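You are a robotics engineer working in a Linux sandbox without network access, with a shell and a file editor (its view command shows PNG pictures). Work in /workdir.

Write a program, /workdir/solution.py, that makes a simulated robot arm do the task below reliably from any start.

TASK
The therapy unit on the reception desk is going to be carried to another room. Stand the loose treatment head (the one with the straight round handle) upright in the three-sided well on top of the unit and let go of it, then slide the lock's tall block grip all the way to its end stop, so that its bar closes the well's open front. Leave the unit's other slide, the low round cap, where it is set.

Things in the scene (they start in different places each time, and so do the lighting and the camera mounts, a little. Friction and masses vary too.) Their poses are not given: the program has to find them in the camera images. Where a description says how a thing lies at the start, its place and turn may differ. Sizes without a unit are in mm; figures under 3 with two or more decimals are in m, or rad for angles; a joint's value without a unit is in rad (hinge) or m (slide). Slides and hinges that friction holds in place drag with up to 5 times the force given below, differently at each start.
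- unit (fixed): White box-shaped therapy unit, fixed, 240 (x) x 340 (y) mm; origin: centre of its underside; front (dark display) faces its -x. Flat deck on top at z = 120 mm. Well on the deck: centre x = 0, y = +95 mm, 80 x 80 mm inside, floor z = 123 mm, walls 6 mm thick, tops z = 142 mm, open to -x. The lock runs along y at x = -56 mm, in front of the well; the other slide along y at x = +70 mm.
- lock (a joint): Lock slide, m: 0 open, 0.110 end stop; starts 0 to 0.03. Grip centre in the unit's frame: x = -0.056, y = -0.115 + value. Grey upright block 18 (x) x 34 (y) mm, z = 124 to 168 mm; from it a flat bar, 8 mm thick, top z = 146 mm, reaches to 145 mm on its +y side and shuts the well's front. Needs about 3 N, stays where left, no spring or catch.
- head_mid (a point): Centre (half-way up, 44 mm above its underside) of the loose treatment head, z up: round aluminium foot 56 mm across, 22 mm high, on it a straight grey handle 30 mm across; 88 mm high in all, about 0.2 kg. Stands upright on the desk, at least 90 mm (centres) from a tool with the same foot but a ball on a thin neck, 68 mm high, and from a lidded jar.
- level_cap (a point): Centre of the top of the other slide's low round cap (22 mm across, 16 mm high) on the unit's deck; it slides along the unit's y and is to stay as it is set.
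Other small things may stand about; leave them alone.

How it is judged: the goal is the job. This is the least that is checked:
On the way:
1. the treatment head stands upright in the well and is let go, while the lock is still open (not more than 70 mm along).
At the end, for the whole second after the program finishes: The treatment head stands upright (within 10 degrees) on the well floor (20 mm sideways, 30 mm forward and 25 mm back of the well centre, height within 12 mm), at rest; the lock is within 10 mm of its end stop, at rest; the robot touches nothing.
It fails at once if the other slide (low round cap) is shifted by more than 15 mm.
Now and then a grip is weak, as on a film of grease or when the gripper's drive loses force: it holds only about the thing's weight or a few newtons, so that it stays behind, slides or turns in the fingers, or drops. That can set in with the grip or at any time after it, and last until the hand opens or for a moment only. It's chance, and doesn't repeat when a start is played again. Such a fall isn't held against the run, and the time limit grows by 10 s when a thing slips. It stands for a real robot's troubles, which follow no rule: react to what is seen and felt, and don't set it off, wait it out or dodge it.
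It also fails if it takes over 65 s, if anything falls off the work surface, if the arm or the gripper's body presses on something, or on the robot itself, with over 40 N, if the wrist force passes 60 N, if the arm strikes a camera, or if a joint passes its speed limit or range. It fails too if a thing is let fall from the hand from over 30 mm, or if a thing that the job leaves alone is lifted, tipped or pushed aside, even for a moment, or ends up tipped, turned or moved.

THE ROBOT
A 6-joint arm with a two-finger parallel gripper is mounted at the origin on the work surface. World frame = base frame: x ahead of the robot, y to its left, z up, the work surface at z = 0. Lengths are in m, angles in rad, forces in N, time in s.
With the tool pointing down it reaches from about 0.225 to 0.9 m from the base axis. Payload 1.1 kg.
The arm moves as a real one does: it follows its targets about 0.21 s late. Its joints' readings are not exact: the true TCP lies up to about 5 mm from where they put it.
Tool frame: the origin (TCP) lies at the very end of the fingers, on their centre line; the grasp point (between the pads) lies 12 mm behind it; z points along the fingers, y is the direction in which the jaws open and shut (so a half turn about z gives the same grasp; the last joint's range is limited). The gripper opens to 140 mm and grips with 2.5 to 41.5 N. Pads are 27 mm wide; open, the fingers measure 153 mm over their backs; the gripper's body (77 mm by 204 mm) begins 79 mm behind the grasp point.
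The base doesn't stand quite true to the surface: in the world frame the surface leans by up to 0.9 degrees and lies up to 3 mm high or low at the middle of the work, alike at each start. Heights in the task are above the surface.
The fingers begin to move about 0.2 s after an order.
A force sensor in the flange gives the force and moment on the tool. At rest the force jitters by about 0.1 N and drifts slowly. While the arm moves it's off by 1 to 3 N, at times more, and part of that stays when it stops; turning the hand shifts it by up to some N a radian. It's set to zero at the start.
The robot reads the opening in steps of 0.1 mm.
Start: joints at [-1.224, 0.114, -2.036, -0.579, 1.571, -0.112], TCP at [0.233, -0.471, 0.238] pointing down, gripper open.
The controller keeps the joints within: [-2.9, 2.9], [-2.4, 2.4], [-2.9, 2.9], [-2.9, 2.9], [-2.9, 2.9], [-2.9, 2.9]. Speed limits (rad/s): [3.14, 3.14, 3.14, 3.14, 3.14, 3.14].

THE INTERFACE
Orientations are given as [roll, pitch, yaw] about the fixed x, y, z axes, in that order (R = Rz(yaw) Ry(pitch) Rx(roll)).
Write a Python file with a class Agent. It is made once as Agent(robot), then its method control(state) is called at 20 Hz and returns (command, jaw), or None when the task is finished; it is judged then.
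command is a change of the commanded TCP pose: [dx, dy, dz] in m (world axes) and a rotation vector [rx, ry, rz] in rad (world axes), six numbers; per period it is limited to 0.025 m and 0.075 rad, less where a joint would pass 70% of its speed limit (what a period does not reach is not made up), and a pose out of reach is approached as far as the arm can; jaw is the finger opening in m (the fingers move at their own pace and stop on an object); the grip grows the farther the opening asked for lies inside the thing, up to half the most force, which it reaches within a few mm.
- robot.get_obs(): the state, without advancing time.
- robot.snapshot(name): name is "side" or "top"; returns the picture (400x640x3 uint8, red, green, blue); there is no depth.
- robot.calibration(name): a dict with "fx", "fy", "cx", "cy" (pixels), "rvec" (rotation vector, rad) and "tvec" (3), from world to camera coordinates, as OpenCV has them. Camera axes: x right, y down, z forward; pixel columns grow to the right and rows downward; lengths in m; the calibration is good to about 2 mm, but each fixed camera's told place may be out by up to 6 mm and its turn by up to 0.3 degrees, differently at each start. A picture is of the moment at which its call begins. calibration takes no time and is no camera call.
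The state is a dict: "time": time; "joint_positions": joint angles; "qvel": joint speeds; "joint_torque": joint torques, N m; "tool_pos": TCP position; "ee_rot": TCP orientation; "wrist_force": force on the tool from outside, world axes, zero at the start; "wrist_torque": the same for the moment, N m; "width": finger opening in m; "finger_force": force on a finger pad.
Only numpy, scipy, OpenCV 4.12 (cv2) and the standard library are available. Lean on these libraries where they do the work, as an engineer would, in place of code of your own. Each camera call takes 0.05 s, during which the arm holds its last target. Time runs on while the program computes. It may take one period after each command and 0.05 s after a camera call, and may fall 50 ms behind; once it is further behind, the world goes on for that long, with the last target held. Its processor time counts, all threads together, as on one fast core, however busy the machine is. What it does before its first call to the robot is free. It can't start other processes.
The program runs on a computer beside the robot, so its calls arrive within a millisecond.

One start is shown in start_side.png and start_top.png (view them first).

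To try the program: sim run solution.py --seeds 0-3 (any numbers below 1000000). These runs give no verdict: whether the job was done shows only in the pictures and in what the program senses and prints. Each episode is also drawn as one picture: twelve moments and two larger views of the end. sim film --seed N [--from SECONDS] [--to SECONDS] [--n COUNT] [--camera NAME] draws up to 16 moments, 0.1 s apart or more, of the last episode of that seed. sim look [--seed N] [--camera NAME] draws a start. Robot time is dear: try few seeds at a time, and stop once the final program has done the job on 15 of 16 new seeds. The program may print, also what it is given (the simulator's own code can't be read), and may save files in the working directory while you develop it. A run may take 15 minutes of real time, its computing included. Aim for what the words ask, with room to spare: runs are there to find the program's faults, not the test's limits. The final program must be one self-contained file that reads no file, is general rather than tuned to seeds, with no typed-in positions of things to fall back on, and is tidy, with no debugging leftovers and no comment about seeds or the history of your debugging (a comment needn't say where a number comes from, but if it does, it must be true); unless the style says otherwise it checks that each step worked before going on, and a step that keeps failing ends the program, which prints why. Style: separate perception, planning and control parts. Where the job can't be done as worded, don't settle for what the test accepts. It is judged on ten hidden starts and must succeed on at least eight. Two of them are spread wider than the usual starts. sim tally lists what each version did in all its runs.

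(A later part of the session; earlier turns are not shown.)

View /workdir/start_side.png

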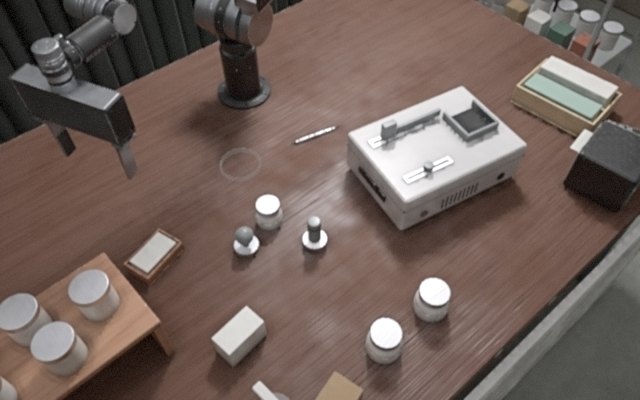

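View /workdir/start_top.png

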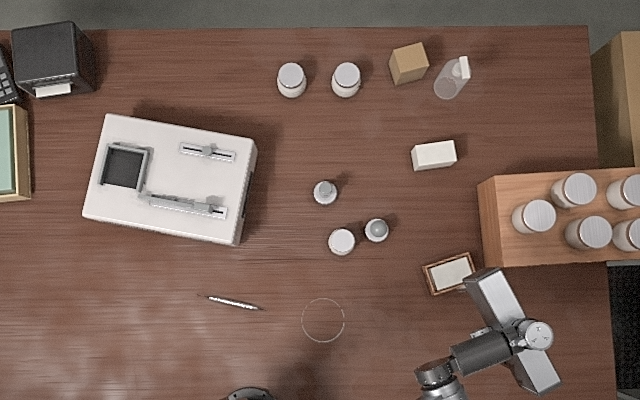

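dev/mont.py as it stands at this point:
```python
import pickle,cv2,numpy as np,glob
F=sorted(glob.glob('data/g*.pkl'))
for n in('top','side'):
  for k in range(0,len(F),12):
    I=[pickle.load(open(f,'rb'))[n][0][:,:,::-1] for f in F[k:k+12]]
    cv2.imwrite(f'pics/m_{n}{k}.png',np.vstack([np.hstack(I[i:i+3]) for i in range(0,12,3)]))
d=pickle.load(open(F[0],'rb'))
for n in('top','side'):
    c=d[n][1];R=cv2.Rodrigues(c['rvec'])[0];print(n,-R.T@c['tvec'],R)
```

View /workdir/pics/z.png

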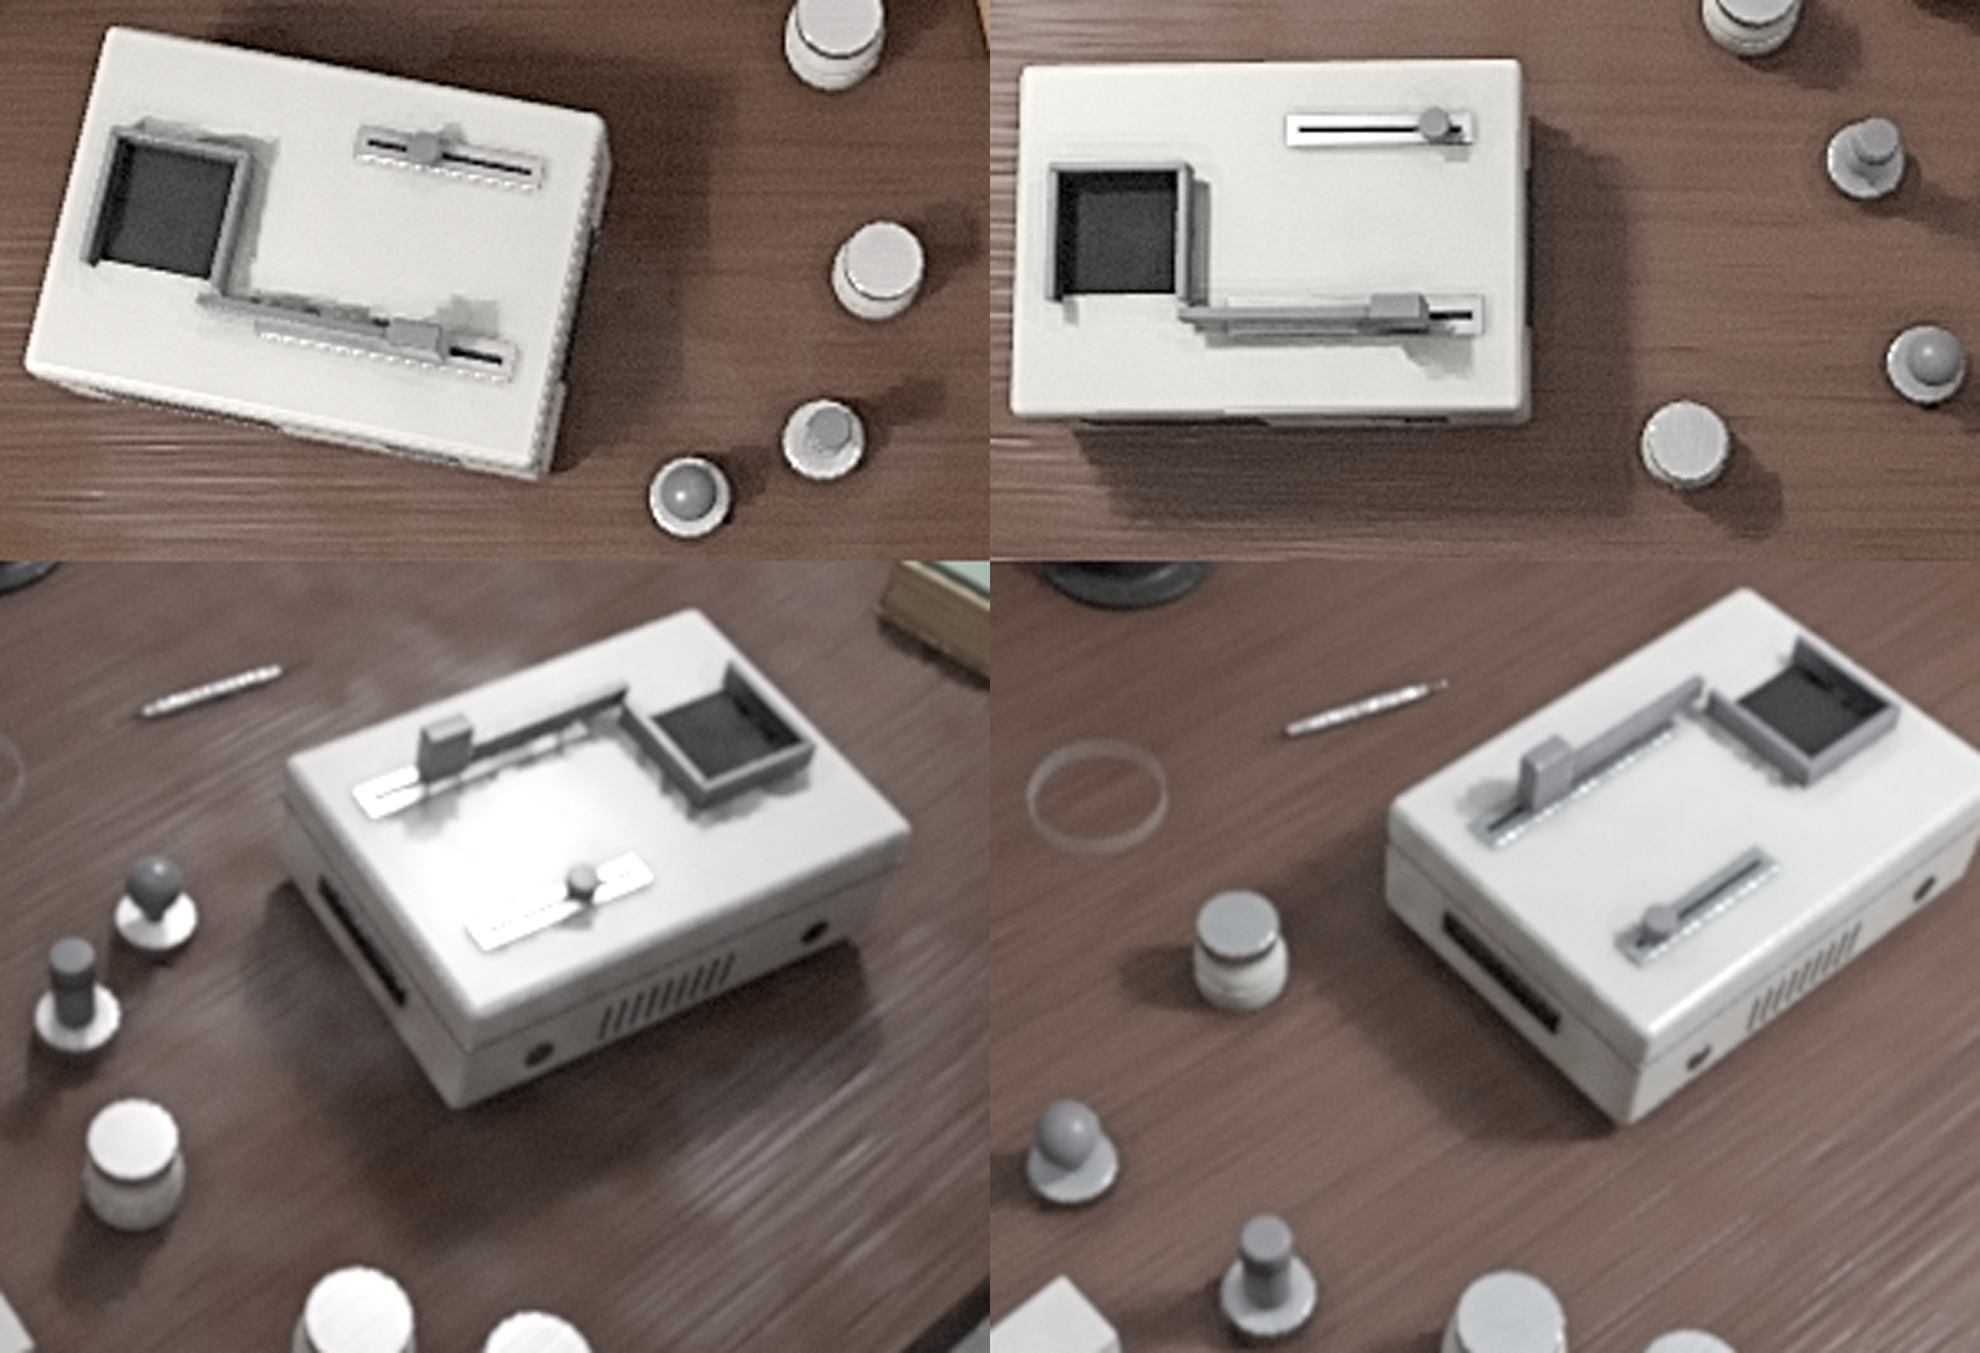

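```bash
cd /workdir; mkdir -p probe; cat > dev/probe.py <<'E'
import numpy as np, pickle
from scipy.spatial.transform import Rotation as Ro
class Agent:
    def __init__(s, robot):
        s.r=robot; s.g=s.run(); s.jaw=.14; s.k=0
    def control(s, st):
        s.st=st
        return next(s.g,None)
    def go(s,p,yaw,T):
        n=int(T*20); d=np.r_[np.array(p)-s.p,0,0,yaw-s.yaw]; u=np.linspace(0,1,n+1); u=u**3*(10-15*u+6*u*u)
        for a in np.diff(u):
            yield d*a,s.jaw
        s.p=np.array(p); s.yaw=yaw
        for i in range(16):
            yield np.zeros(6),s.jaw
            if i%3==0: print(i,np.round((s.st['tool_pos']-s.p)*1e3,1),s.st['ee_rot'].round(3),s.st['wrist_force'].round(1),s.st['width'],s.st['finger_force'])
        d={n:(s.r.snapshot(n), s.r.calibration(n)) for n in ('side','top')}; d['st']=s.st
        pickle.dump(d,open('/workdir/probe/p%d.pkl'%s.k,'wb')); s.k+=1
    def run(s):
        s.p=s.st['tool_pos'].copy(); s.yaw=s.st['ee_rot'][2]
        s.jaw=.064
        yield from s.go([.42,-.2,.2],-1.57,1.5)
        yield from s.go([.42,-.2,.12],-1.57,1.)
        yield from s.go([.55,-.2,.15],0,2.)
        yield from s.go([.55,-.2,.25],-.8,1.)
        s.jaw=.03
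        yield from s.go([.55,.28,.22],-1.57,2.)
        s.jaw=0
        yield from s.go([.5,.0,.22],0,2.)
E
sim run dev/probe.py --seeds 0; cat > dev/pz.py <<'E'
import pickle,cv2,numpy as np
rows=[]
for n in('top','side'):
  r=[]
  for k in range(6):
    d=pickle.load(open(f'probe/p{k}.pkl','rb'));im,c=d[n]
    K=np.array([[c['fx'],0,c['cx']],[0,c['fy'],c['cy']],[0,0,1]])
    pr=lambda P:cv2.projectPoints(np.array(P,float),c['rvec'],c['tvec'],K,None)[0].reshape(-1,2)
    p=d['st']['tool_pos'];u=pr([p+[0,0,.08]])[0].round()
    z=cv2.resize(cv2.getRectSubPix(im[:,:,::-1].copy(),(160,160),tuple(u)),None,fx=4,fy=4,interpolation=cv2.INTER_CUBIC)
    from scipy.spatial.transform import Rotation as Ro
    R=Ro.from_euler('xyz',d['st']['ee_rot'])
    P=[[0,0,0]]+[[a*.0385,b*.102,-h] for a in(-1,1) for b in(-1,1) for h in(.091,.16)]
    for q in pr(R.apply(P)+p): cv2.circle(z,tuple(((q-u+80)*4-.5).round().astype(int)),2,(0,255,0),-1)
    r.append(z)
  rows+= [np.hstack(r[:3]),np.hstack(r[3:])]
cv2.imwrite('pics/z.png',np.vstack(rows))
E
python3 dev/pz.py
```

View /workdir/pics/z.png

```text
seed 0: ran (16.2 s)
  peaks (forces smoothed over 0.04 s; joint_speed as a share of its limit): {'wrist_N': 0.72, 'joint_speed': 0.6}
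  printed:
    0 [-4.3 -6.6  2. ] [-3.141 -0.    -1.556] [ 3.3 -1.  -0.2] 0.063936 0.0
    3 [-1.6 -2.   0.8] [ 3.141  0.    -1.566] [ 3.4 -1.5 -0.4] 0.063936 0.0
    6 [-0.6 -1.2  0.7] [ 3.141  0.    -1.57 ] [ 3.9 -1.4 -0.5] 0.063936 0.0
    9 [-0.1 -1.   0.7] [ 3.141  0.    -1.57 ] [ 3.7 -1.5 -0.4] 0.063936 0.0
    12 [ 0.1 -0.9  0.7] [ 3.142  0.    -1.57 ] [ 3.6 -1.2 -0.9] 0.063936 0.0
    15 [ 0.2 -0.8  0.7] [ 3.142  0.    -1.57 ] [ 3.4 -1.2 -0.8] 0.063936 0.0
    0 [ 0.1 -0.6  4.7] [ 3.14e+00  1.00e-03 -1.57e+00] [ 2.9 -1.4  0.2] 0.063936 0.0
    3 [ 0.4 -0.8  2. ] [ 3.142  0.    -1.57 ] [ 2.9 -1.2 -0.3] 0.063936 0.0
    6 [ 0.5 -0.8  1.5] [-3.141 -0.    -1.57 ] [ 3.2 -1.2 -0.5] 0.063936 0.0
    9 [ 0.4 -0.8  1.2] [-3.141 -0.    -1.57 ] [ 3.3 -1.7 -0.3] 0.063936 0.0
    12 [ 0.3 -0.8  0.9] [-3.141 -0.    -1.57 ] [ 3.1 -1.3 -0.2] 0.063936 0.0
    15 [ 0.3 -0.7  0.8] [-3.141 -0.    -1.57 ] [ 3.2 -1.2  0.1] 0.063936 0.0
    0 [-1.3 -0.5  0. ] [-3.141  0.    -0.019] [-8.9 -2.9  0.1] 0.063936 0.0
    3 [-0.3 -0.6  0.5] [-3.141  0.    -0.005] [-9.4 -3.2 -0.1] 0.063936 0.0
    6 [ 0.1 -0.7  0.7] [-3.141e+00  0.000e+00 -1.000e-03] [-9.3 -3.2 -0.3] 0.063936 0.0
    9 [ 0.2 -0.7  0.7] [-3.141  0.    -0.   ] [-9.4 -2.9 -0.1] 0.063936 0.0
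    12 [ 0.2 -0.7  0.7] [-3.141  0.    -0.   ] [-9.5 -2.8 -0.1] 0.063936 0.0
    15 [ 0.3 -0.7  0.7] [-3.141  0.    -0.   ] [-9.5 -2.8 -0.3] 0.063936 0.0
    0 [ 0.8 -0.9 -5.2] [-3.141e+00 -1.000e-03 -7.470e-01] [-3.5 -0.5  0.1] 0.063936 0.0
    3 [ 0.4 -0.8 -1.2] [-3.142  0.    -0.785] [-3.4  0.1 -0.1] 0.063936 0.0
    6 [ 0.2 -0.6 -0.3] [ 3.141e+00  1.000e-03 -7.960e-01] [-2.9  0.3 -0.6] 0.063936 0.0
    9 [ 0.2 -0.6  0.2] [ 3.141e+00  1.000e-03 -7.990e-01] [-2.9  0.2 -0.5] 0.063936 0.0
    12 [ 0.2 -0.7  0.5] [ 3.142  0.    -0.8  ] [-2.9  0.3 -0.6] 0.063936 0.0
    15 [ 0.2 -0.7  0.6] [-3.142  0.    -0.8  ] [-3.   0.2 -0.5] 0.063936 0.0
    0 [-0.3 -5.7  1.5] [-3.141  0.    -1.559] [ 2.9 -1.4 -0.6] 0.029952 0.0
    3 [ 0.1 -2.3  1.2] [-3.141  0.    -1.567] [ 2.8 -1.9 -0.2] 0.029952 0.0
    6 [ 0.3 -1.5  1. ] [-3.141  0.    -1.57 ] [ 3.  -1.8 -0.5] 0.029952 0.0
    9 [ 0.3 -1.2  0.9] [-3.141  0.    -1.57 ] [ 3.1 -1.7 -0.3] 0.029952 0.0
    12 [ 0.3 -0.9  0.8] [-3.141 -0.    -1.57 ] [ 3.4 -1.9 -0.2] 0.029952 0.0
    15 [ 0.3 -0.8  0.7] [-3.141 -0.    -1.57 ] [ 3.6 -1.8 -0.4] 0.029952 0.0
    0 [1.  2.9 0.7] [-3.141e+00  1.000e-03 -1.900e-02] [-9.  -2.4 -0.2] 0.000432 0.0
    3 [0.5 0.5 0.7] [-3.141e+00  1.000e-03 -5.000e-03] [-8.9 -2.9 -0.1] 0.000432 0.0
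    6 [ 0.3 -0.2  0.7] [-3.141e+00  0.000e+00 -1.000e-03] [-8.9 -3.  -0.1] 0.000432 0.0
    9 [ 0.3 -0.4  0.7] [-3.141  0.     0.   ] [-9.  -2.9 -0.1] 0.000432 0.0
    12 [ 0.3 -0.6  0.7] [-3.141  0.     0.   ] [-9.  -3.2 -0.3] 0.000432 0.0
    15 [ 0.3 -0.6  0.7] [-3.141  0.     0.   ] [-9.  -3.2 -0.3] 0.000432 0.0
seed 0 drawn, picture: /workdir/pics/film_25_0.png
1 run
```

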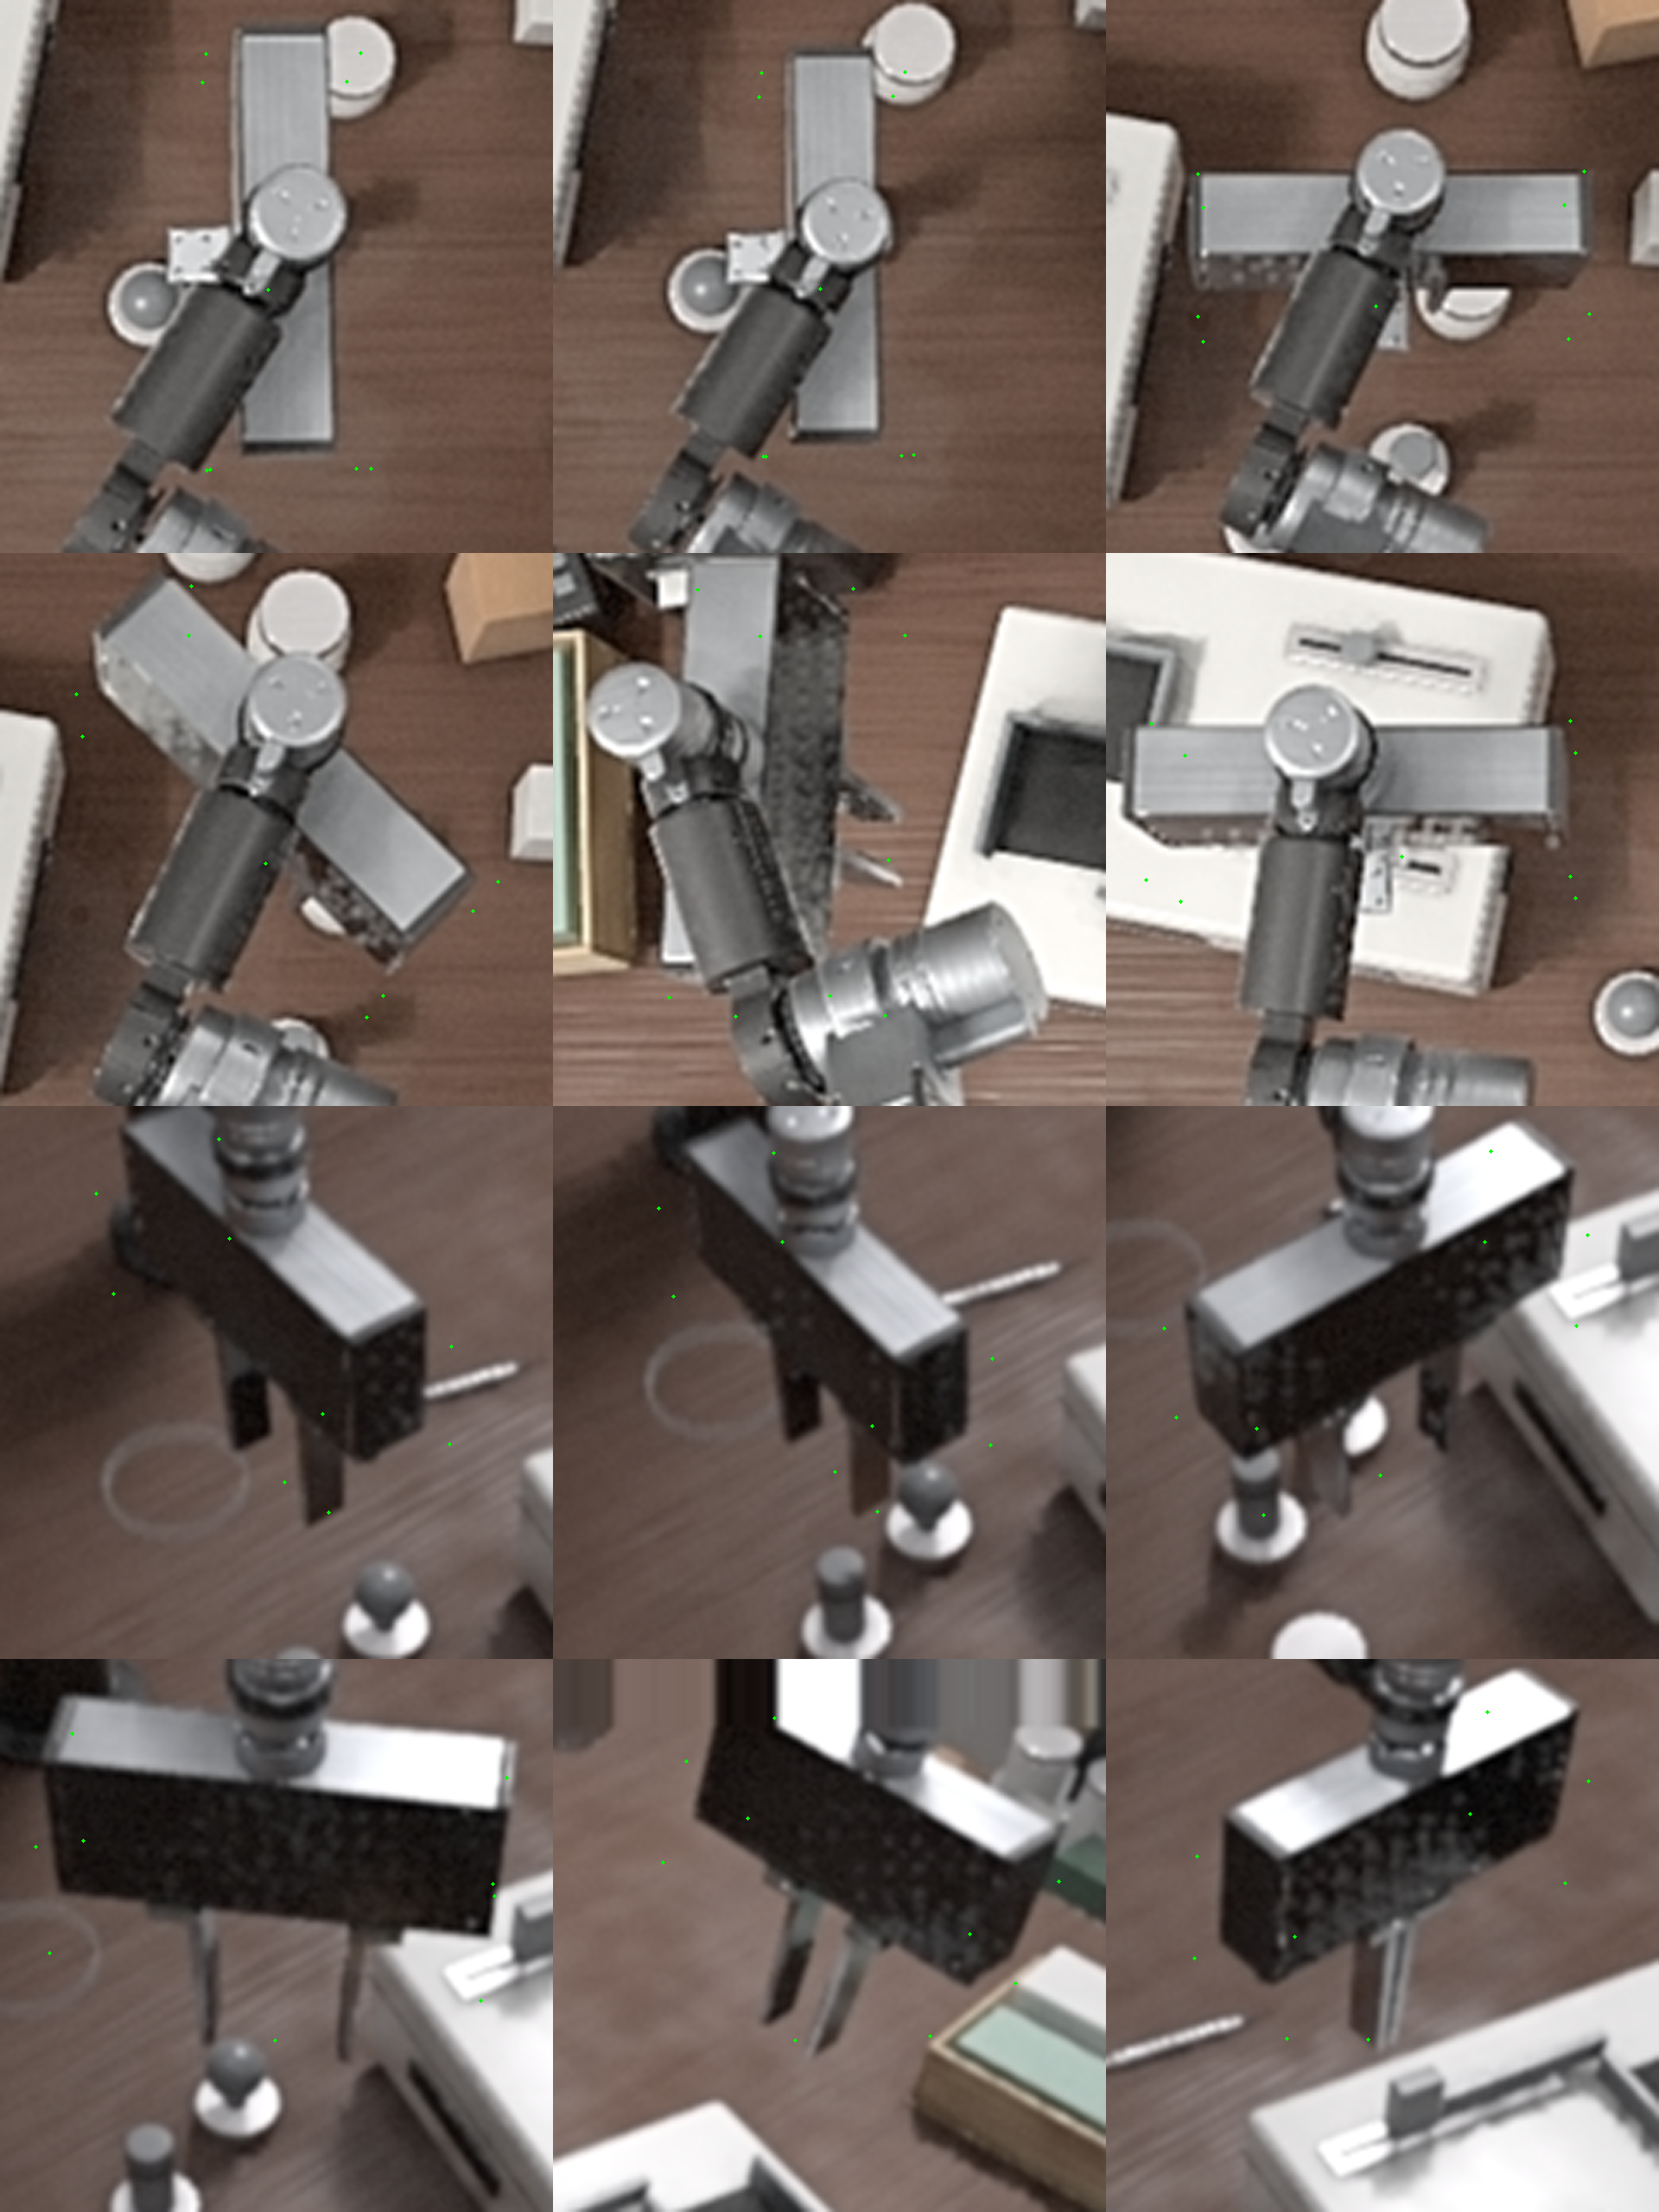

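```bash
cd /workdir; cat > dev/perc.py <<'E'
"""Stand the treatment head in the therapy unit's well, then slide the lock shut.

Perception fits the known shapes to image edges in both cameras, planning turns
the poses into tool poses and routes, control moves the arm with force guards,
and the Agent runs the steps and checks each of them.  Units: m, rad, N, s.
"""
from collections import namedtuple

import cv2
import numpy as np
from scipy import ndimage, optimize
from scipy.spatial.transform import Rotation

cv2.setNumThreads(1)

X, Y, UP = np.eye(3)

# The unit, in its own frame.
UNIT_HALF = np.array([0.120, 0.170])
DECK_Z = 0.120
WELL = np.array([0.0, 0.095, 0.123])        # centre of the well's floor
WELL_HALF, WALL, WALL_TOP = 0.040, 0.006, 0.142
LOCK_X, LOCK_Y0, LOCK_TRAVEL = -0.056, -0.115, 0.110
BLOCK_HALF, BLOCK_Z = np.array([0.009, 0.017]), (0.124, 0.168)
BAR_HALF, BAR_REACH, BAR_TOP = 0.004, 0.145, 0.146

# The treatment head and the ball tool.
FOOT_R, FOOT_H = 0.028, 0.022
HANDLE_R, HEAD_H = 0.015, 0.088
BALL_R, BALL_TOOL_H = 0.019, 0.068

# The hand, in the tool frame.
PLATE_HALF, PLATE_BACK = np.array([0.020, 0.098]), 0.180    # bright top plate, measured in pictures


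class Failure(Exception):
    """A step could not be done."""


def unit_vector(v):
    return v / np.linalg.norm(v, axis=-1, keepdims=True)


def turn(yaw):
    return Rotation.from_euler("z", yaw).as_matrix()


class Frame(namedtuple("Frame", "origin yaw")):
    """A level frame in the world."""

    def world(self, local):
        return np.asarray(local, float) @ turn(self.yaw).T + self.origin

    def local(self, world):
        return (np.asarray(world, float) - self.origin) @ turn(self.yaw)


# ------------------------------------------------------------------ perception

EDGE_STEP = 0.003


def segment(a, b):
    """Points along a straight edge, with their tangents."""
    n = max(2, round(np.linalg.norm(b - a) / EDGE_STEP))
    points = a + np.outer((np.arange(n) + 0.5) / n, b - a)
    return points, np.tile(unit_vector(b - a), (n, 1))


def circle(centre, axis, radius):
    """Points along a round edge, with their tangents."""
    n = round(2 * np.pi * radius / EDGE_STEP)
    first = unit_vector(np.cross(axis, np.eye(3)[np.argmin(np.abs(axis))]))
    spokes = Rotation.from_rotvec(np.outer(np.arange(n) * 2 * np.pi / n, axis)).apply(first)
    return centre + radius * spokes, np.cross(axis, spokes)


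def rectangle(frame, half, z):
    """The four edges of a level rectangle about a frame's origin."""
    corners = frame.world([[a * half[0], b * half[1], z] for a, b in ((-1, -1), (1, -1), (1, 1), (-1, 1))])
    return [segment(corners[i - 1], corners[i]) for i in range(4)]


class Box:
    def __init__(self, frame, xy, half, z):
        self.frame, self.half, self.z = Frame(frame.world([*xy, 0]), frame.yaw), np.array(half), z

    def edges(self, eye):
        posts = [segment(*self.frame.world([[a * self.half[0], b * self.half[1], z] for z in self.z]))
                 for a in (-1, 1) for b in (-1, 1)]
        return posts + [edge for z in self.z for edge in rectangle(self.frame, self.half, z)]

    def contains(self, points):
        p = self.frame.local(points)
        return (np.abs(p[..., :2]) < self.half).all(-1) & (p[..., 2] > self.z[0]) & (p[..., 2] < self.z[1])


class Cylinder:
    def __init__(self, base, axis, radius, length):
        self.base, self.axis, self.radius, self.length = base, axis, radius, length

    def edges(self, eye):
        ends = np.array([self.base, self.base + self.length * self.axis])
        side = 1.01 * self.radius * unit_vector(np.cross(self.axis, eye - self.base))
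        return [circle(end, self.axis, self.radius) for end in ends] + [segment(*(ends + s)) for s in (side, -side)]

    def contains(self, points):
        along = (points - self.base) @ self.axis
        across = np.linalg.norm(np.cross(points - self.base, self.axis), axis=-1)
        return (along > 0) & (along < self.length) & (across < self.radius)


class Ball:
    def __init__(self, centre, radius):
        self.centre, self.radius = centre, radius

    def edges(self, eye):
        return [circle(self.centre, unit_vector(eye - self.centre), 1.01 * self.radius)]

    def contains(self, points):
        return np.linalg.norm(points - self.centre, axis=-1) < self.radius


def head_shape(base, axis=UP):
    return [Cylinder(base, axis, FOOT_R, FOOT_H),
            Cylinder(base + FOOT_H * axis, axis, HANDLE_R, HEAD_H - FOOT_H)]


def ball_tool_shape(base):
    return [Cylinder(base, UP, FOOT_R, FOOT_H), Ball(base + (BALL_TOOL_H - BALL_R) * UP, BALL_R)]


def well_shape(unit):
    offset, z = WELL_HALF + WALL / 2, (DECK_Z, WALL_TOP)
    return [Box(unit, WELL[:2], [WELL_HALF, WELL_HALF], (DECK_Z, WELL[2])),
            Box(unit, WELL[:2] + [offset, 0], [WALL / 2, WELL_HALF + WALL], z),
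            Box(unit, WELL[:2] + [0, offset], [WELL_HALF + WALL, WALL / 2], z),
            Box(unit, WELL[:2] - [0, offset], [WELL_HALF + WALL, WALL / 2], z)]


def lock_shape(unit, value):
    y = LOCK_Y0 + value
    return [Box(unit, [LOCK_X, y], BLOCK_HALF, BLOCK_Z),
            Box(unit, [LOCK_X, y + (BAR_REACH + BLOCK_HALF[1]) / 2],
                [BAR_HALF, (BAR_REACH - BLOCK_HALF[1]) / 2], (BLOCK_Z[0], BAR_TOP))]


def join(edges):
    return tuple(np.vstack(part) for part in zip(*edges))


def visible_edges(solids, eye, screens=()):
    """Edge points and tangents of the solids that neither they nor the screens hide."""
    points, tangents = join([edge for solid in solids for edge in solid.edges(eye)])
    sight = points[:, None] + unit_vector(eye - points)[:, None] * np.geomspace(0.001, 0.2, 30)[:, None]
    seen = ~np.any([solid.contains(sight).any(1) for solid in [*solids, *screens]], axis=0)
    return points[seen], tangents[seen]


def sample(image, pixels):
    """Bilinear lookup of an (n, m, 2) array of pixel positions."""
    return cv2.remap(image, pixels.astype(np.float32), None, cv2.INTER_LINEAR)


class View:
    """One picture with its camera model and its edge strengths."""

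    def __init__(self, picture, calibration):
        c = calibration
        self.K = np.array([[c["fx"], 0, c["cx"]], [0, c["fy"], c["cy"]], [0, 0, 1]])
        self.R = cv2.Rodrigues(np.asarray(c["rvec"], float))[0]
        self.eye = -self.R.T @ np.ravel(c["tvec"])
        rgb = cv2.GaussianBlur(picture.astype(np.float32), (0, 0), 0.7)
        log = np.log(rgb + 25)
        self.grey = rgb.mean(2)
        self.redness = log[..., 0] - (log[..., 1] + log[..., 2]) / 2
        self.gradients = cv2.merge([cv2.Scharr(channel, cv2.CV_32F, dx, 1 - dx, scale=1 / 32)
                                    for channel in (log.mean(2), 2 * self.redness) for dx in (1, 0)])

    def project(self, points):
        p = (points - self.eye) @ (self.K @ self.R).T
        return p[..., :2] / p[..., 2:]

    def ray(self, pixel):
        return unit_vector(self.R.T @ np.linalg.solve(self.K, [*pixel, 1]))

    def on_level(self, pixel, z):
        ray = self.ray(pixel)
        return self.eye + ray * (z - self.eye[2]) / ray[2]

    def edge_score(self, edges, shifts=((0, 0),)):
        """How well the edges match the picture (0 to 1), for each shift in pixels."""
        points, tangents = edges
        pixels = self.project(points)
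        tx, ty = unit_vector(self.project(points + 1e-4 * tangents) - pixels).T.astype(np.float32)
        g = sample(self.gradients, pixels + np.asarray(shifts)[:, None])
        across = np.hypot(g[..., 0] * ty - g[..., 1] * tx, g[..., 2] * ty - g[..., 3] * tx)
        along = np.hypot(g[..., 0] * tx + g[..., 1] * ty, g[..., 2] * tx + g[..., 3] * ty)
        return (across ** 2 / (across ** 2 + 4 * along ** 2 + 1e-4) * across / (across + 0.06)).mean(1)

    def match(self, edges, anchor, reach):
        """Slide the edges up to `reach` pixels; return the best score and the anchor's pixel."""
        best = np.zeros(2)
        for steps in (np.arange(-reach, reach + 1), np.linspace(-0.8, 0.8, 9)):
            shifts = best + np.stack(np.meshgrid(steps, steps), -1).reshape(-1, 2)
            scores = self.edge_score(edges, shifts)
            best = shifts[scores.argmax()]
        return scores.max(), self.project(anchor) + best


def triangulate(views, pixels):
    """The point nearest to the pixels' rays, and how far the rays miss each other."""
    across = [np.eye(3) - np.outer(ray, ray) for ray in map(View.ray, views, pixels)]
    point = np.linalg.solve(sum(across), sum(a @ v.eye for a, v in zip(across, views)))
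    return point, sum(np.linalg.norm(a @ (point - v.eye)) for a, v in zip(across, views))


class LevelMap:
    """A grid on a level plane, covering the arm's reach in front of its base."""

    def __init__(self, z, cell):
        x, y = np.meshgrid(np.arange(0.1, 0.95, cell), np.arange(-0.7, 0.7, cell), indexing="ij")
        self.points, self.cell = np.dstack([x, y, np.full_like(x, z)]), cell

    def of(self, view, image):
        return sample(image, view.project(self.points))


def unit_edges(unit, eye):
    rounding = 0.002
    return join([visible_edges(well_shape(unit), eye), *rectangle(unit, UNIT_HALF - rounding, DECK_Z - rounding / 2)])


def guess_unit(top):
    """Rough frame of the unit: the best fit of a white deck with a dark well, at any turn."""
    grid = LevelMap(DECK_Z, 0.006)
    plan = grid.of(top, top.grey)
    steps = np.arange(-36, 37) * grid.cell
    patch = np.dstack([*np.meshgrid(steps, steps, indexing="ij"), np.zeros((len(steps),) * 2)])
    fits = []
    for yaw in np.radians(np.arange(-180, 180, 4)):
        p = (patch @ turn(yaw))[..., :2]
        template = (np.abs(p) < UNIT_HALF).all(-1) & ~(np.abs(p - WELL[:2]) < WELL_HALF + WALL).all(-1)
        scores = cv2.matchTemplate(plan, template.astype(np.float32), cv2.TM_CCOEFF)
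        _, score, _, (column, row) = cv2.minMaxLoc(scores)
        fits.append((score / template.std(), Frame(grid.points[row + 36, column + 36] * [1, 1, 0], yaw)))
    return max(fits, key=lambda fit: fit[0])[1]


def find_unit(views):
    """The unit's frame, and for each view the pixel of the well's centre."""
    guess = guess_unit(views[0])
    fits = []
    for yaw in guess.yaw + np.radians(np.arange(-4, 4.1, 0.5)):
        unit = Frame(guess.origin, yaw)
        scores, pixels = zip(*[v.match(unit_edges(unit, v.eye), unit.world(WELL), reach)
                               for v, reach in zip(views, (5, 11))])
        fits.append((np.mean(scores), yaw, pixels))
    score, yaw, pixels = max(fits, key=lambda fit: fit[0])
    well, miss = triangulate(views, pixels)
    return Frame(well - turn(yaw) @ WELL, yaw), pixels, score, miss


def head_candidates(top, z):
    """Places on a level surface where the top view shows a round grey thing as wide as the foot."""
    grid = LevelMap(z + FOOT_H, 0.002)
    steps = np.arange(-20, 21) * grid.cell
    radius = np.hypot(*np.meshgrid(steps, steps))
    disc, ring = radius < FOOT_R, (radius > FOOT_R + 0.002) & (radius < FOOT_R + 0.011)
    kernel = ring / ring.sum() - disc / disc.sum()
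    contrast = cv2.filter2D(grid.of(top, top.redness), -1, kernel)
    contrast += 0.2 * cv2.filter2D(grid.of(top, np.log(top.grey + 25)), -1, -kernel)
    peaks = np.argwhere((contrast == ndimage.maximum_filter(contrast, 21)) & (contrast > 0.04))
    peaks = sorted(map(tuple, peaks), key=lambda peak: -contrast[peak])
    return [grid.points[peak] - FOOT_H * UP for peak in peaks]


def fit_shape(views, shape, base, reaches):
    scores, pixels = zip(*[v.match(visible_edges(shape(base), v.eye), base, reach) for v, reach in zip(views, reaches)])
    return scores, pixels
E
cat > dev/t1.py <<'E'
import sys;sys.path.insert(0,'dev')
from perc import *
import pickle,glob,time
np.set_printoptions(precision=3,suppress=True,linewidth=200)
tiles=[]
for f in sorted(glob.glob('data/g*.pkl')):
    d=pickle.load(open(f,'rb'));t=time.time()
    V=[View(*d[n]) for n in('top','side')]
    u,px,s,m=find_unit(V);t1=time.time()
    vals=np.arange(-.01,.121,.001)
    L=np.array([[v.edge_score(visible_edges(lock_shape(u,a),v.eye),[p-v.project(u.world(WELL))])[0] for v,p in zip(V,px)] for a in vals])
    t2=time.time()
    print(f[-7:],u.origin,round(np.degrees(u.yaw),1),round(s,2),round(m*1e3,1),'lock',vals[L.argmax(0)],L.max(0),np.median(L,0))
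    C=[c for c in head_candidates(V[0],0) if .225<np.hypot(*c[:2])<.9]
    res=[]
    for c in C[:25]:
        s,p=fit_shape(V,head_shape,c,(4,10));b,_=fit_shape(V,ball_tool_shape,c,(4,10))
        res.append((sum(s),np.array(s),np.array(b),*triangulate(V,p),C.index(c) if 0 else len(res),p))
    res.sort(key=lambda r:-r[0])
    for r in res[:3]:print('     ',r[1],r[2],r[3],round(r[4]*1e3,1),r[5])
    print('   t',round(t1-t,2),round(t2-t1,2),round(time.time()-t2,2),len(C))
    tiles.append(np.vstack([cv2.resize(cv2.getRectSubPix(d[n][0][:,:,::-1].copy(),(60,60),tuple(p-[0,8*(n=='side')])),None,fx=2.5,fy=2.5) for n,p in zip(('top','side'),res[0][6])]))
cv2.imwrite('pics/z.png',np.vstack([np.hstack(tiles[i:i+12]) for i in (0,12)]))
E
python3 dev/t1.py
```

View /workdir/pics/z.png

```text
000.pkl [0.585 0.107 0.011] -11.5 0.63 4.7 lock [0.03 0.03] [0.281 0.413] [0.213 0.23 ]
      [0.647 0.564] [0.685 0.466] [ 0.467 -0.228  0.011] 4.0 0
      [0.645 0.337] [0.798 0.494] [ 0.427 -0.133  0.002] 4.7 1
      [0.379 0.274] [0.534 0.368] [ 0.583 -0.266  0.007] 2.9 3
   t 0.6 0.38 0.33 54
001.pkl [ 0.571  0.196 -0.01 ] 10.0 0.61 4.1 lock [0.002 0.003] [0.363 0.422] [0.241 0.215]
      [0.655 0.592] [0.666 0.52 ] [ 0.532 -0.305 -0.009] 7.5 3
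      [0.51  0.397] [0.695 0.564] [ 0.615 -0.205 -0.015] 8.9 4
      [0.383 0.368] [0.597 0.486] [ 0.453 -0.361  0.02 ] 14.2 6
   t 0.6 0.4 0.35 51
002.pkl [0.565 0.115 0.002] -9.5 0.66 0.4 lock [0.021 0.021] [0.345 0.459] [0.228 0.301]
      [0.507 0.539] [0.65  0.448] [ 0.44  -0.323 -0.   ] 4.9 1
      [0.503 0.403] [0.656 0.575] [ 0.622 -0.253 -0.002] 2.3 4
      [0.362 0.284] [0.503 0.396] [ 0.484 -0.198 -0.001] 2.0 3
   t 0.63 0.41 0.35 51
003.pkl [0.595 0.166 0.007] -5.0 0.66 0.0 lock [0.029 0.028] [0.28  0.469] [0.185 0.297]
      [0.637 0.535] [0.649 0.436] [ 0.399 -0.246  0.001] 0.7 0
      [0.617 0.363] [0.757 0.527] [ 0.435 -0.145 -0.004] 1.1 2
      [0.394 0.282] [0.537 0.39 ] [ 0.572 -0.28   0.   ] 4.7 7
   t 0.66 0.43 0.38 57
004.pkl [ 0.549  0.105 -0.001] 2.0 0.63 3.6 lock [0.022 0.022] [0.427 0.38 ] [0.271 0.236]
      [0.544 0.581] [0.598 0.502] [ 0.631 -0.307  0.004] 4.6 3
      [0.545 0.364] [0.688 0.555] [ 0.485 -0.352 -0.   ] 3.7 2
      [0.385 0.26 ] [0.536 0.383] [ 0.423 -0.18  -0.008] 2.1 1
   t 0.69 0.43 0.39 59
005.pkl [0.601 0.134 0.003] -10.0 0.61 0.4 lock [0.03 0.03] [0.271 0.367] [0.196 0.225]
      [0.662 0.512] [0.666 0.421] [ 0.55  -0.204  0.   ] 0.7 1
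      [0.528 0.399] [0.692 0.55 ] [ 0.61  -0.287 -0.007] 1.3 2
      [0.364 0.272] [0.552 0.308] [ 0.493 -0.353  0.022] 4.6 3
   t 0.67 0.43 0.37 52
006.pkl [ 0.577  0.12  -0.002] -2.5 0.61 7.7 lock [0.025 0.026] [0.258 0.417] [0.199 0.275]
      [0.592 0.565] [0.603 0.503] [ 0.588 -0.395  0.007] 7.8 3
      [0.569 0.379] [0.722 0.527] [ 0.57  -0.256 -0.001] 8.3 4
      [0.349 0.241] [0.49  0.357] [ 0.483 -0.168  0.026] 11.3 2
   t 0.66 0.41 0.35 47
007.pkl [0.581 0.176 0.005] -6.0 0.61 1.0 lock [0.02  0.019] [0.397 0.29 ] [0.223 0.177]
      [0.613 0.573] [0.623 0.505] [ 0.558 -0.382  0.005] 0.9 1
      [0.575 0.396] [0.717 0.588] [ 0.489 -0.323  0.002] 0.8 2
      [0.38  0.289] [0.538 0.407] [ 0.449 -0.226  0.011] 2.7 0
   t 0.59 0.39 0.35 57
008.pkl [0.603 0.107 0.015] 6.5 0.61 5.8 lock [0.02  0.019] [0.251 0.397] [0.142 0.237]
      [0.655 0.521] [0.665 0.425] [ 0.356 -0.276  0.009] 4.6 0
      [0.575 0.384] [0.724 0.541] [ 0.461 -0.308  0.005] 4.7 1
      [0.381 0.272] [0.527 0.379] [ 0.554 -0.264  0.007] 1.8 5
   t 0.62 0.4 0.34 60
009.pkl [0.562 0.183 0.002] 6.5 0.57 4.3 lock [0.015 0.013] [0.207 0.337] [0.124 0.199]
      [0.668 0.537] [0.695 0.448] [ 0.435 -0.285  0.003] 3.8 1
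      [0.594 0.395] [0.734 0.55 ] [ 0.566 -0.268 -0.003] 2.2 0
      [0.368 0.269] [0.518 0.388] [ 0.467 -0.189  0.012] 3.0 2
   t 0.62 0.4 0.37 64
010.pkl [0.606 0.101 0.014] -8.0 0.6 6.0 lock [0.011 0.012] [0.303 0.402] [0.237 0.208]
      [0.657 0.482] [0.669 0.388] [ 0.497 -0.238  0.014] 5.4 3
      [0.514 0.332] [0.704 0.453] [ 0.606 -0.271  0.011] 3.8 5
      [0.443 0.138] [0.521 0.197] [ 0.425 -0.174  0.033] 3.3 4
   t 0.65 0.41 0.37 47
011.pkl [ 0.543  0.137 -0.002] -10.5 0.6 4.3 lock [0.026 0.026] [0.309 0.399] [0.231 0.241]
      [0.652 0.518] [0.641 0.43 ] [ 0.518 -0.228 -0.004] 1.7 1
      [0.611 0.321] [0.748 0.458] [ 0.382 -0.215 -0.013] 3.4 2
      [0.35  0.349] [0.504 0.46 ] [ 0.508 -0.31   0.026] 0.7 6
   t 0.63 0.43 0.36 54
012.pkl [0.556 0.181 0.012] -7.5 0.58 3.4 lock [0.027 0.025] [0.353 0.39 ] [0.273 0.253]
      [0.661 0.551] [0.657 0.477] [ 0.5   -0.319  0.007] 5.0 3
      [0.547 0.381] [0.716 0.558] [ 0.6   -0.267  0.003] 3.2 2
      [0.425 0.282] [0.591 0.396] [ 0.368 -0.269  0.008] 5.4 1
   t 0.65 0.42 0.37 54
013.pkl [0.6   0.171 0.014] -5.5 0.62 7.2 lock [0.031 0.031] [0.424 0.465] [0.293 0.306]
      [0.57  0.547] [0.656 0.436] [ 0.483 -0.229  0.015] 6.3 1
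      [0.564 0.402] [0.708 0.573] [ 0.525 -0.306  0.009] 7.8 2
      [0.382 0.283] [0.55  0.376] [ 0.62  -0.259  0.013] 8.8 3
   t 0.63 0.4 0.39 44
014.pkl [ 0.595  0.125 -0.005] 8.5 0.59 5.7 lock [0.006 0.001] [0.435 0.332] [0.23 0.18]
      [0.634 0.514] [0.659 0.47 ] [ 0.424 -0.269 -0.01 ] 5.5 3
      [0.514 0.354] [0.637 0.5  ] [ 0.583 -0.282 -0.015] 7.0 7
      [0.422 0.3  ] [0.581 0.422] [ 0.481 -0.178 -0.001] 8.2 2
   t 0.71 0.41 0.34 61
015.pkl [ 0.578  0.124 -0.001] -3.5 0.59 4.0 lock [0.015 0.009] [0.244 0.419] [0.167 0.235]
      [0.573 0.559] [0.684 0.465] [ 0.564 -0.127 -0.002] 2.0 2
      [0.573 0.392] [0.716 0.565] [ 0.603 -0.257 -0.008] 3.5 1
      [0.395 0.276] [0.594 0.409] [ 0.456 -0.378  0.009] 2.3 0
   t 0.64 0.47 0.39 57
016.pkl [0.588 0.172 0.001] -10.5 0.58 1.9 lock [0.01  0.008] [0.319 0.371] [0.212 0.204]
      [0.718 0.58 ] [0.678 0.497] [ 0.405 -0.39   0.006] 0.0 1
      [0.601 0.368] [0.735 0.554] [ 0.477 -0.212  0.002] 1.8 6
      [0.388 0.326] [0.597 0.425] [ 0.597 -0.283  0.021] 3.0 2
   t 0.7 0.49 0.39 45
017.pkl [ 0.592  0.104 -0.005] -3.0 0.62 2.5 lock [0.006 0.004] [0.29  0.475] [0.188 0.228]
      [0.559 0.569] [0.61  0.474] [ 0.58  -0.29  -0.008] 4.3 1
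      [0.617 0.368] [0.739 0.528] [ 0.423 -0.168 -0.013] 5.2 2
      [0.366 0.362] [0.546 0.48 ] [ 0.443 -0.37   0.024] 13.3 3
   t 0.65 0.46 0.39 44
018.pkl [0.567 0.159 0.009] -9.5 0.62 3.8 lock [0.013 0.018] [0.334 0.395] [0.271 0.254]
      [0.611 0.541] [0.62  0.456] [ 0.645 -0.156  0.007] 2.4 1
      [0.559 0.37 ] [0.717 0.526] [ 0.504 -0.156 -0.   ] 0.4 2
      [0.387 0.223] [0.546 0.338] [ 0.481 -0.322  0.005] 5.2 3
   t 0.68 0.47 0.41 54
019.pkl [ 0.57   0.185 -0.002] -10.0 0.59 5.4 lock [0.032 0.029] [0.268 0.473] [0.205 0.304]
      [0.647 0.548] [0.681 0.467] [ 0.482 -0.201 -0.002] 8.0 2
      [0.567 0.388] [0.704 0.575] [ 0.6   -0.29  -0.011] 6.1 4
      [0.439 0.285] [0.612 0.405] [ 0.428 -0.313  0.006] 2.7 1
   t 0.73 0.43 0.37 49
020.pkl [0.597 0.148 0.004] -9.5 0.61 12.9 lock [0.021 0.019] [0.349 0.397] [0.195 0.242]
      [0.543 0.604] [0.586 0.513] [ 0.594 -0.341  0.007] 9.9 1
      [0.484 0.408] [0.652 0.593] [ 0.575 -0.469  0.005] 9.9 0
      [0.386 0.271] [0.537 0.402] [ 0.483 -0.167  0.004] 5.3 2
   t 0.65 0.44 0.37 54
021.pkl [ 0.559  0.128 -0.005] 0.5 0.59 0.2 lock [0.009 0.009] [0.232 0.404] [0.138 0.222]
      [0.626 0.573] [0.646 0.477] [ 0.526 -0.274 -0.002] 2.2 4
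      [0.534 0.399] [0.691 0.589] [ 0.642 -0.236 -0.009] 2.7 0
      [0.362 0.311] [0.48  0.391] [ 0.401 -0.212  0.04 ] 4.0 1
   t 0.68 0.46 0.4 54
022.pkl [0.564 0.098 0.009] 3.5 0.61 1.1 lock [0.025 0.026] [0.454 0.304] [0.304 0.2  ]
      [0.543 0.534] [0.63  0.468] [ 0.42  -0.431  0.005] 1.5 2
      [0.632 0.365] [0.766 0.534] [ 0.446 -0.173  0.004] 2.0 4
      [0.356 0.269] [0.541 0.364] [ 0.576 -0.25   0.009] 0.7 3
   t 0.67 0.43 0.37 53
023.pkl [0.586 0.14  0.011] -9.0 0.59 5.9 lock [0.012 0.009] [0.321 0.318] [0.201 0.169]
      [0.701 0.53 ] [0.67  0.465] [ 0.517 -0.349  0.008] 2.9 2
      [0.61  0.358] [0.791 0.514] [ 0.478 -0.175  0.001] 5.8 4
      [0.453 0.267] [0.636 0.393] [ 0.448 -0.305  0.021] 0.0 1
   t 0.63 0.43 0.37 59
```

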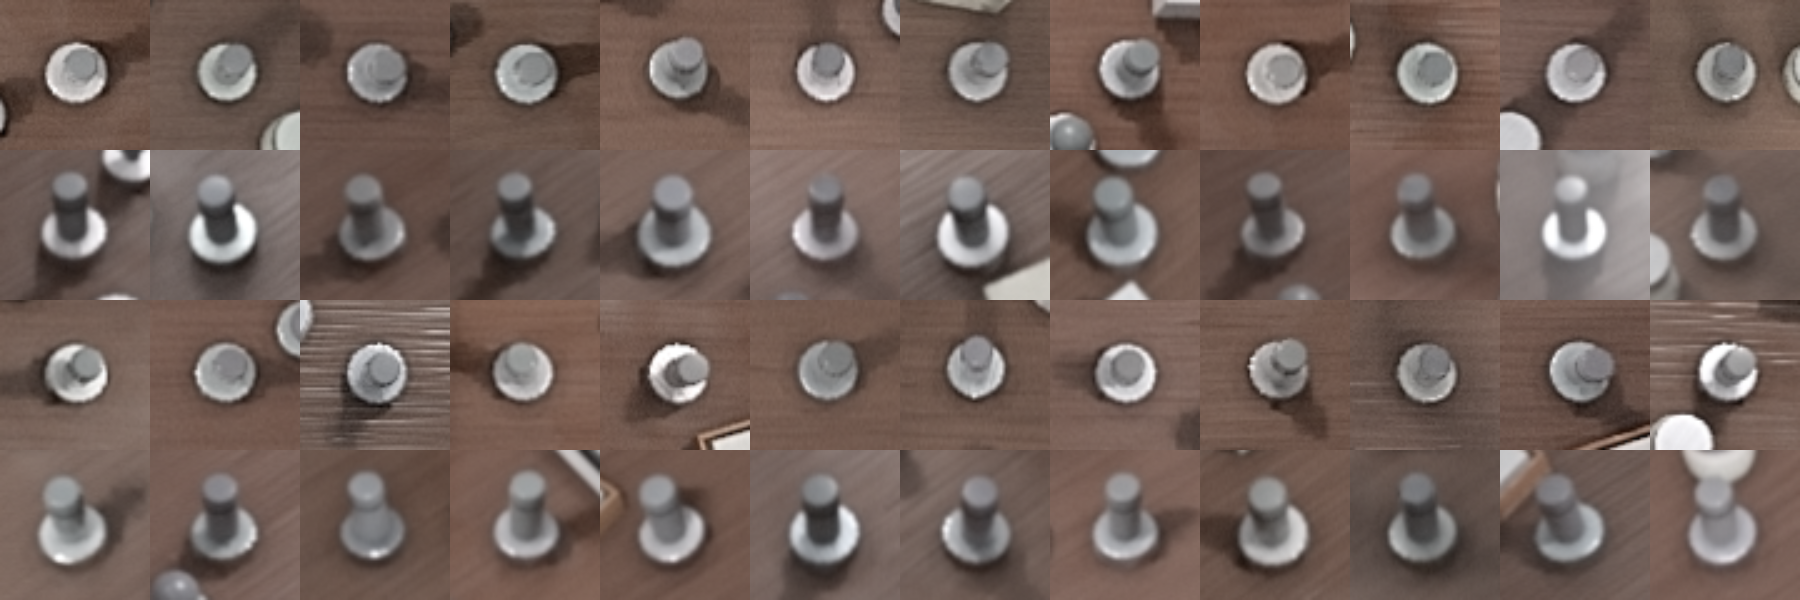

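```bash
cd /workdir; cat > dev/t2.py <<'E'
import sys;sys.path.insert(0,'dev')
from perc import *
import pickle,glob,time
np.set_printoptions(precision=1,suppress=True,linewidth=200)
D=[pickle.load(open(f'probe/p{k}.pkl','rb')) for k in range(6)]
V=[[View(*d[n]) for n in('top','side')] for d in D]
def ed(d,hw,hl,h):
    f=Frame(d['st']['tool_pos'],d['st']['ee_rot'][2]);P,T=join(rectangle(f,[hw,hl],h))
    k=np.abs(f.local(P)[:,1])>.04
    return (P[k],T[k]),f.world([0,0,h])
best=[]
for hw in np.arange(.017,.0231,.001):
  for hl in np.arange(.094,.1041,.001):
    best.append((np.mean([[v.match(*ed(d,hw,hl,.172),9)[0] for v in vs] for d,vs in zip(D,V)],0),hw,hl))
for i in (0,1):
  for b in sorted(best,key=lambda b:-b[0][i])[:4]:print(i,b[0]*100,b[1:])
_,hw,hl=max(best,key=lambda b:b[0].sum())
for d,vs in zip(D,V):
    e,a=ed(d,hw,hl,.172);r=[v.match(e,a,11) for v in vs];p,m=triangulate(vs,[x[1] for x in r])
    print([round(float(x[0]),2) for x in r],[x[1]-v.project(a) for x,v in zip(r,vs)],(p-a)*1e3,m*1e3)
# triangulated height of start pose plates in all starts
o=[]
for f in sorted(glob.glob('data/g*.pkl')):
    d=pickle.load(open(f,'rb'));vs=[View(*d[n]) for n in('top','side')]
    e,a=ed(d,hw,hl,.172);r=[v.match(e,a,11) for v in vs];p,m=triangulate(vs,[x[1] for x in r]);o.append((p-a)*1e3)
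    print([round(float(x[0]),2) for x in r],(p-a)*1e3,round(m*1e3,1))
print(np.median(o,0),np.std(o,0))
E
python3 dev/t2.py
```

```text
0 [65.1 58.4] (np.float64(0.021000000000000005), np.float64(0.098))
0 [64.9 58.2] (np.float64(0.021000000000000005), np.float64(0.099))
0 [64.5 56.6] (np.float64(0.020000000000000004), np.float64(0.098))
0 [64.2 56.1] (np.float64(0.020000000000000004), np.float64(0.099))
1 [63.  59.5] (np.float64(0.022000000000000006), np.float64(0.098))
1 [61.9 59.3] (np.float64(0.022000000000000006), np.float64(0.097))
1 [59.7 59. ] (np.float64(0.023000000000000007), np.float64(0.098))
1 [58.4 58.9] (np.float64(0.022000000000000006), np.float64(0.096))
[0.61, 0.68] [array([-1.4, -6. ]), array([ -0.4, -11.2])] [ 5.   1.4 27.3] 5.980531744696999
[0.64, 0.67] [array([-0.6, -5.6]), array([-0.6, -9.4])] [ 5.5  0.3 27.6] 5.59319723397496
[0.79, 0.73] [array([-0.8, -7.2]), array([  1.8, -10. ])] [ 5.2  1.7 27.6] 3.185607525655265
[0.66, 0.72] [array([-0.8, -8.2]), array([  1.6, -11.6])] [ 4.9  1.4 26.3] 3.6434965214496198
[0.51, 0.4] [array([-9.2, -8.6]), array([  5.4, -11.2])] [ 5.4  0.7 27.6] 4.567965981355949
[0.69, 0.72] [array([-4. , -7.2]), array([  2.6, -11.8])] [ 4.6  0.6 28. ] 4.07062810149256
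[0.74, 0.6] [ 6.2  1.  25.9] 3.0
[0.76, 0.66] [-1.9  3.1 15.9] 6.3
[0.76, 0.66] [ 9.4  0.9 18.2] 4.9
[0.82, 0.64] [ 0.3 -0.1 21. ] 3.5
[0.76, 0.64] [ 5.4  0.4 23.7] 7.6
[0.66, 0.62] [-3.2 -1.5 17.7] 4.9
[0.58, 0.68] [ 3.5  2.  23.2] 7.6
[0.67, 0.67] [ 2.5 -0.6 23.9] 0.2
[0.8, 0.65] [ 7.8  0.7 22.8] 4.8
[0.63, 0.64] [ 4.3 -3.  24.9] 5.0
[0.77, 0.57] [ 4.1  3.8 26.8] 4.2
[0.74, 0.67] [-2.8 -2.4 20.5] 1.9
[0.72, 0.51] [ 0.9  1.7 22.4] 5.8
[0.79, 0.58] [ 5.2  1.3 27.7] 5.1
[0.75, 0.68] [-0.1 -0.6 15.5] 4.5
[0.73, 0.62] [-2.1 -6.7 16.3] 1.3
[0.8, 0.65] [ 4.1  3.4 24.9] 0.7
[0.64, 0.67] [-4.   1.3 18.2] 6.4
[0.75, 0.66] [ 4.9  4.1 25.1] 1.6
[0.68, 0.6] [ 6.3  1.1 19.1] 7.5
[0.69, 0.65] [ 5.5  1.9 22.1] 4.9
[0.77, 0.65] [ 2.4 -5.2 18.6] 4.8
[0.71, 0.64] [-0.2 -1.  25.7] 0.6
[0.8, 0.64] [ 0.5 -4.6 23.8] 4.7
[ 3.   0.8 22.6] [3.6 2.7 3.6]
```

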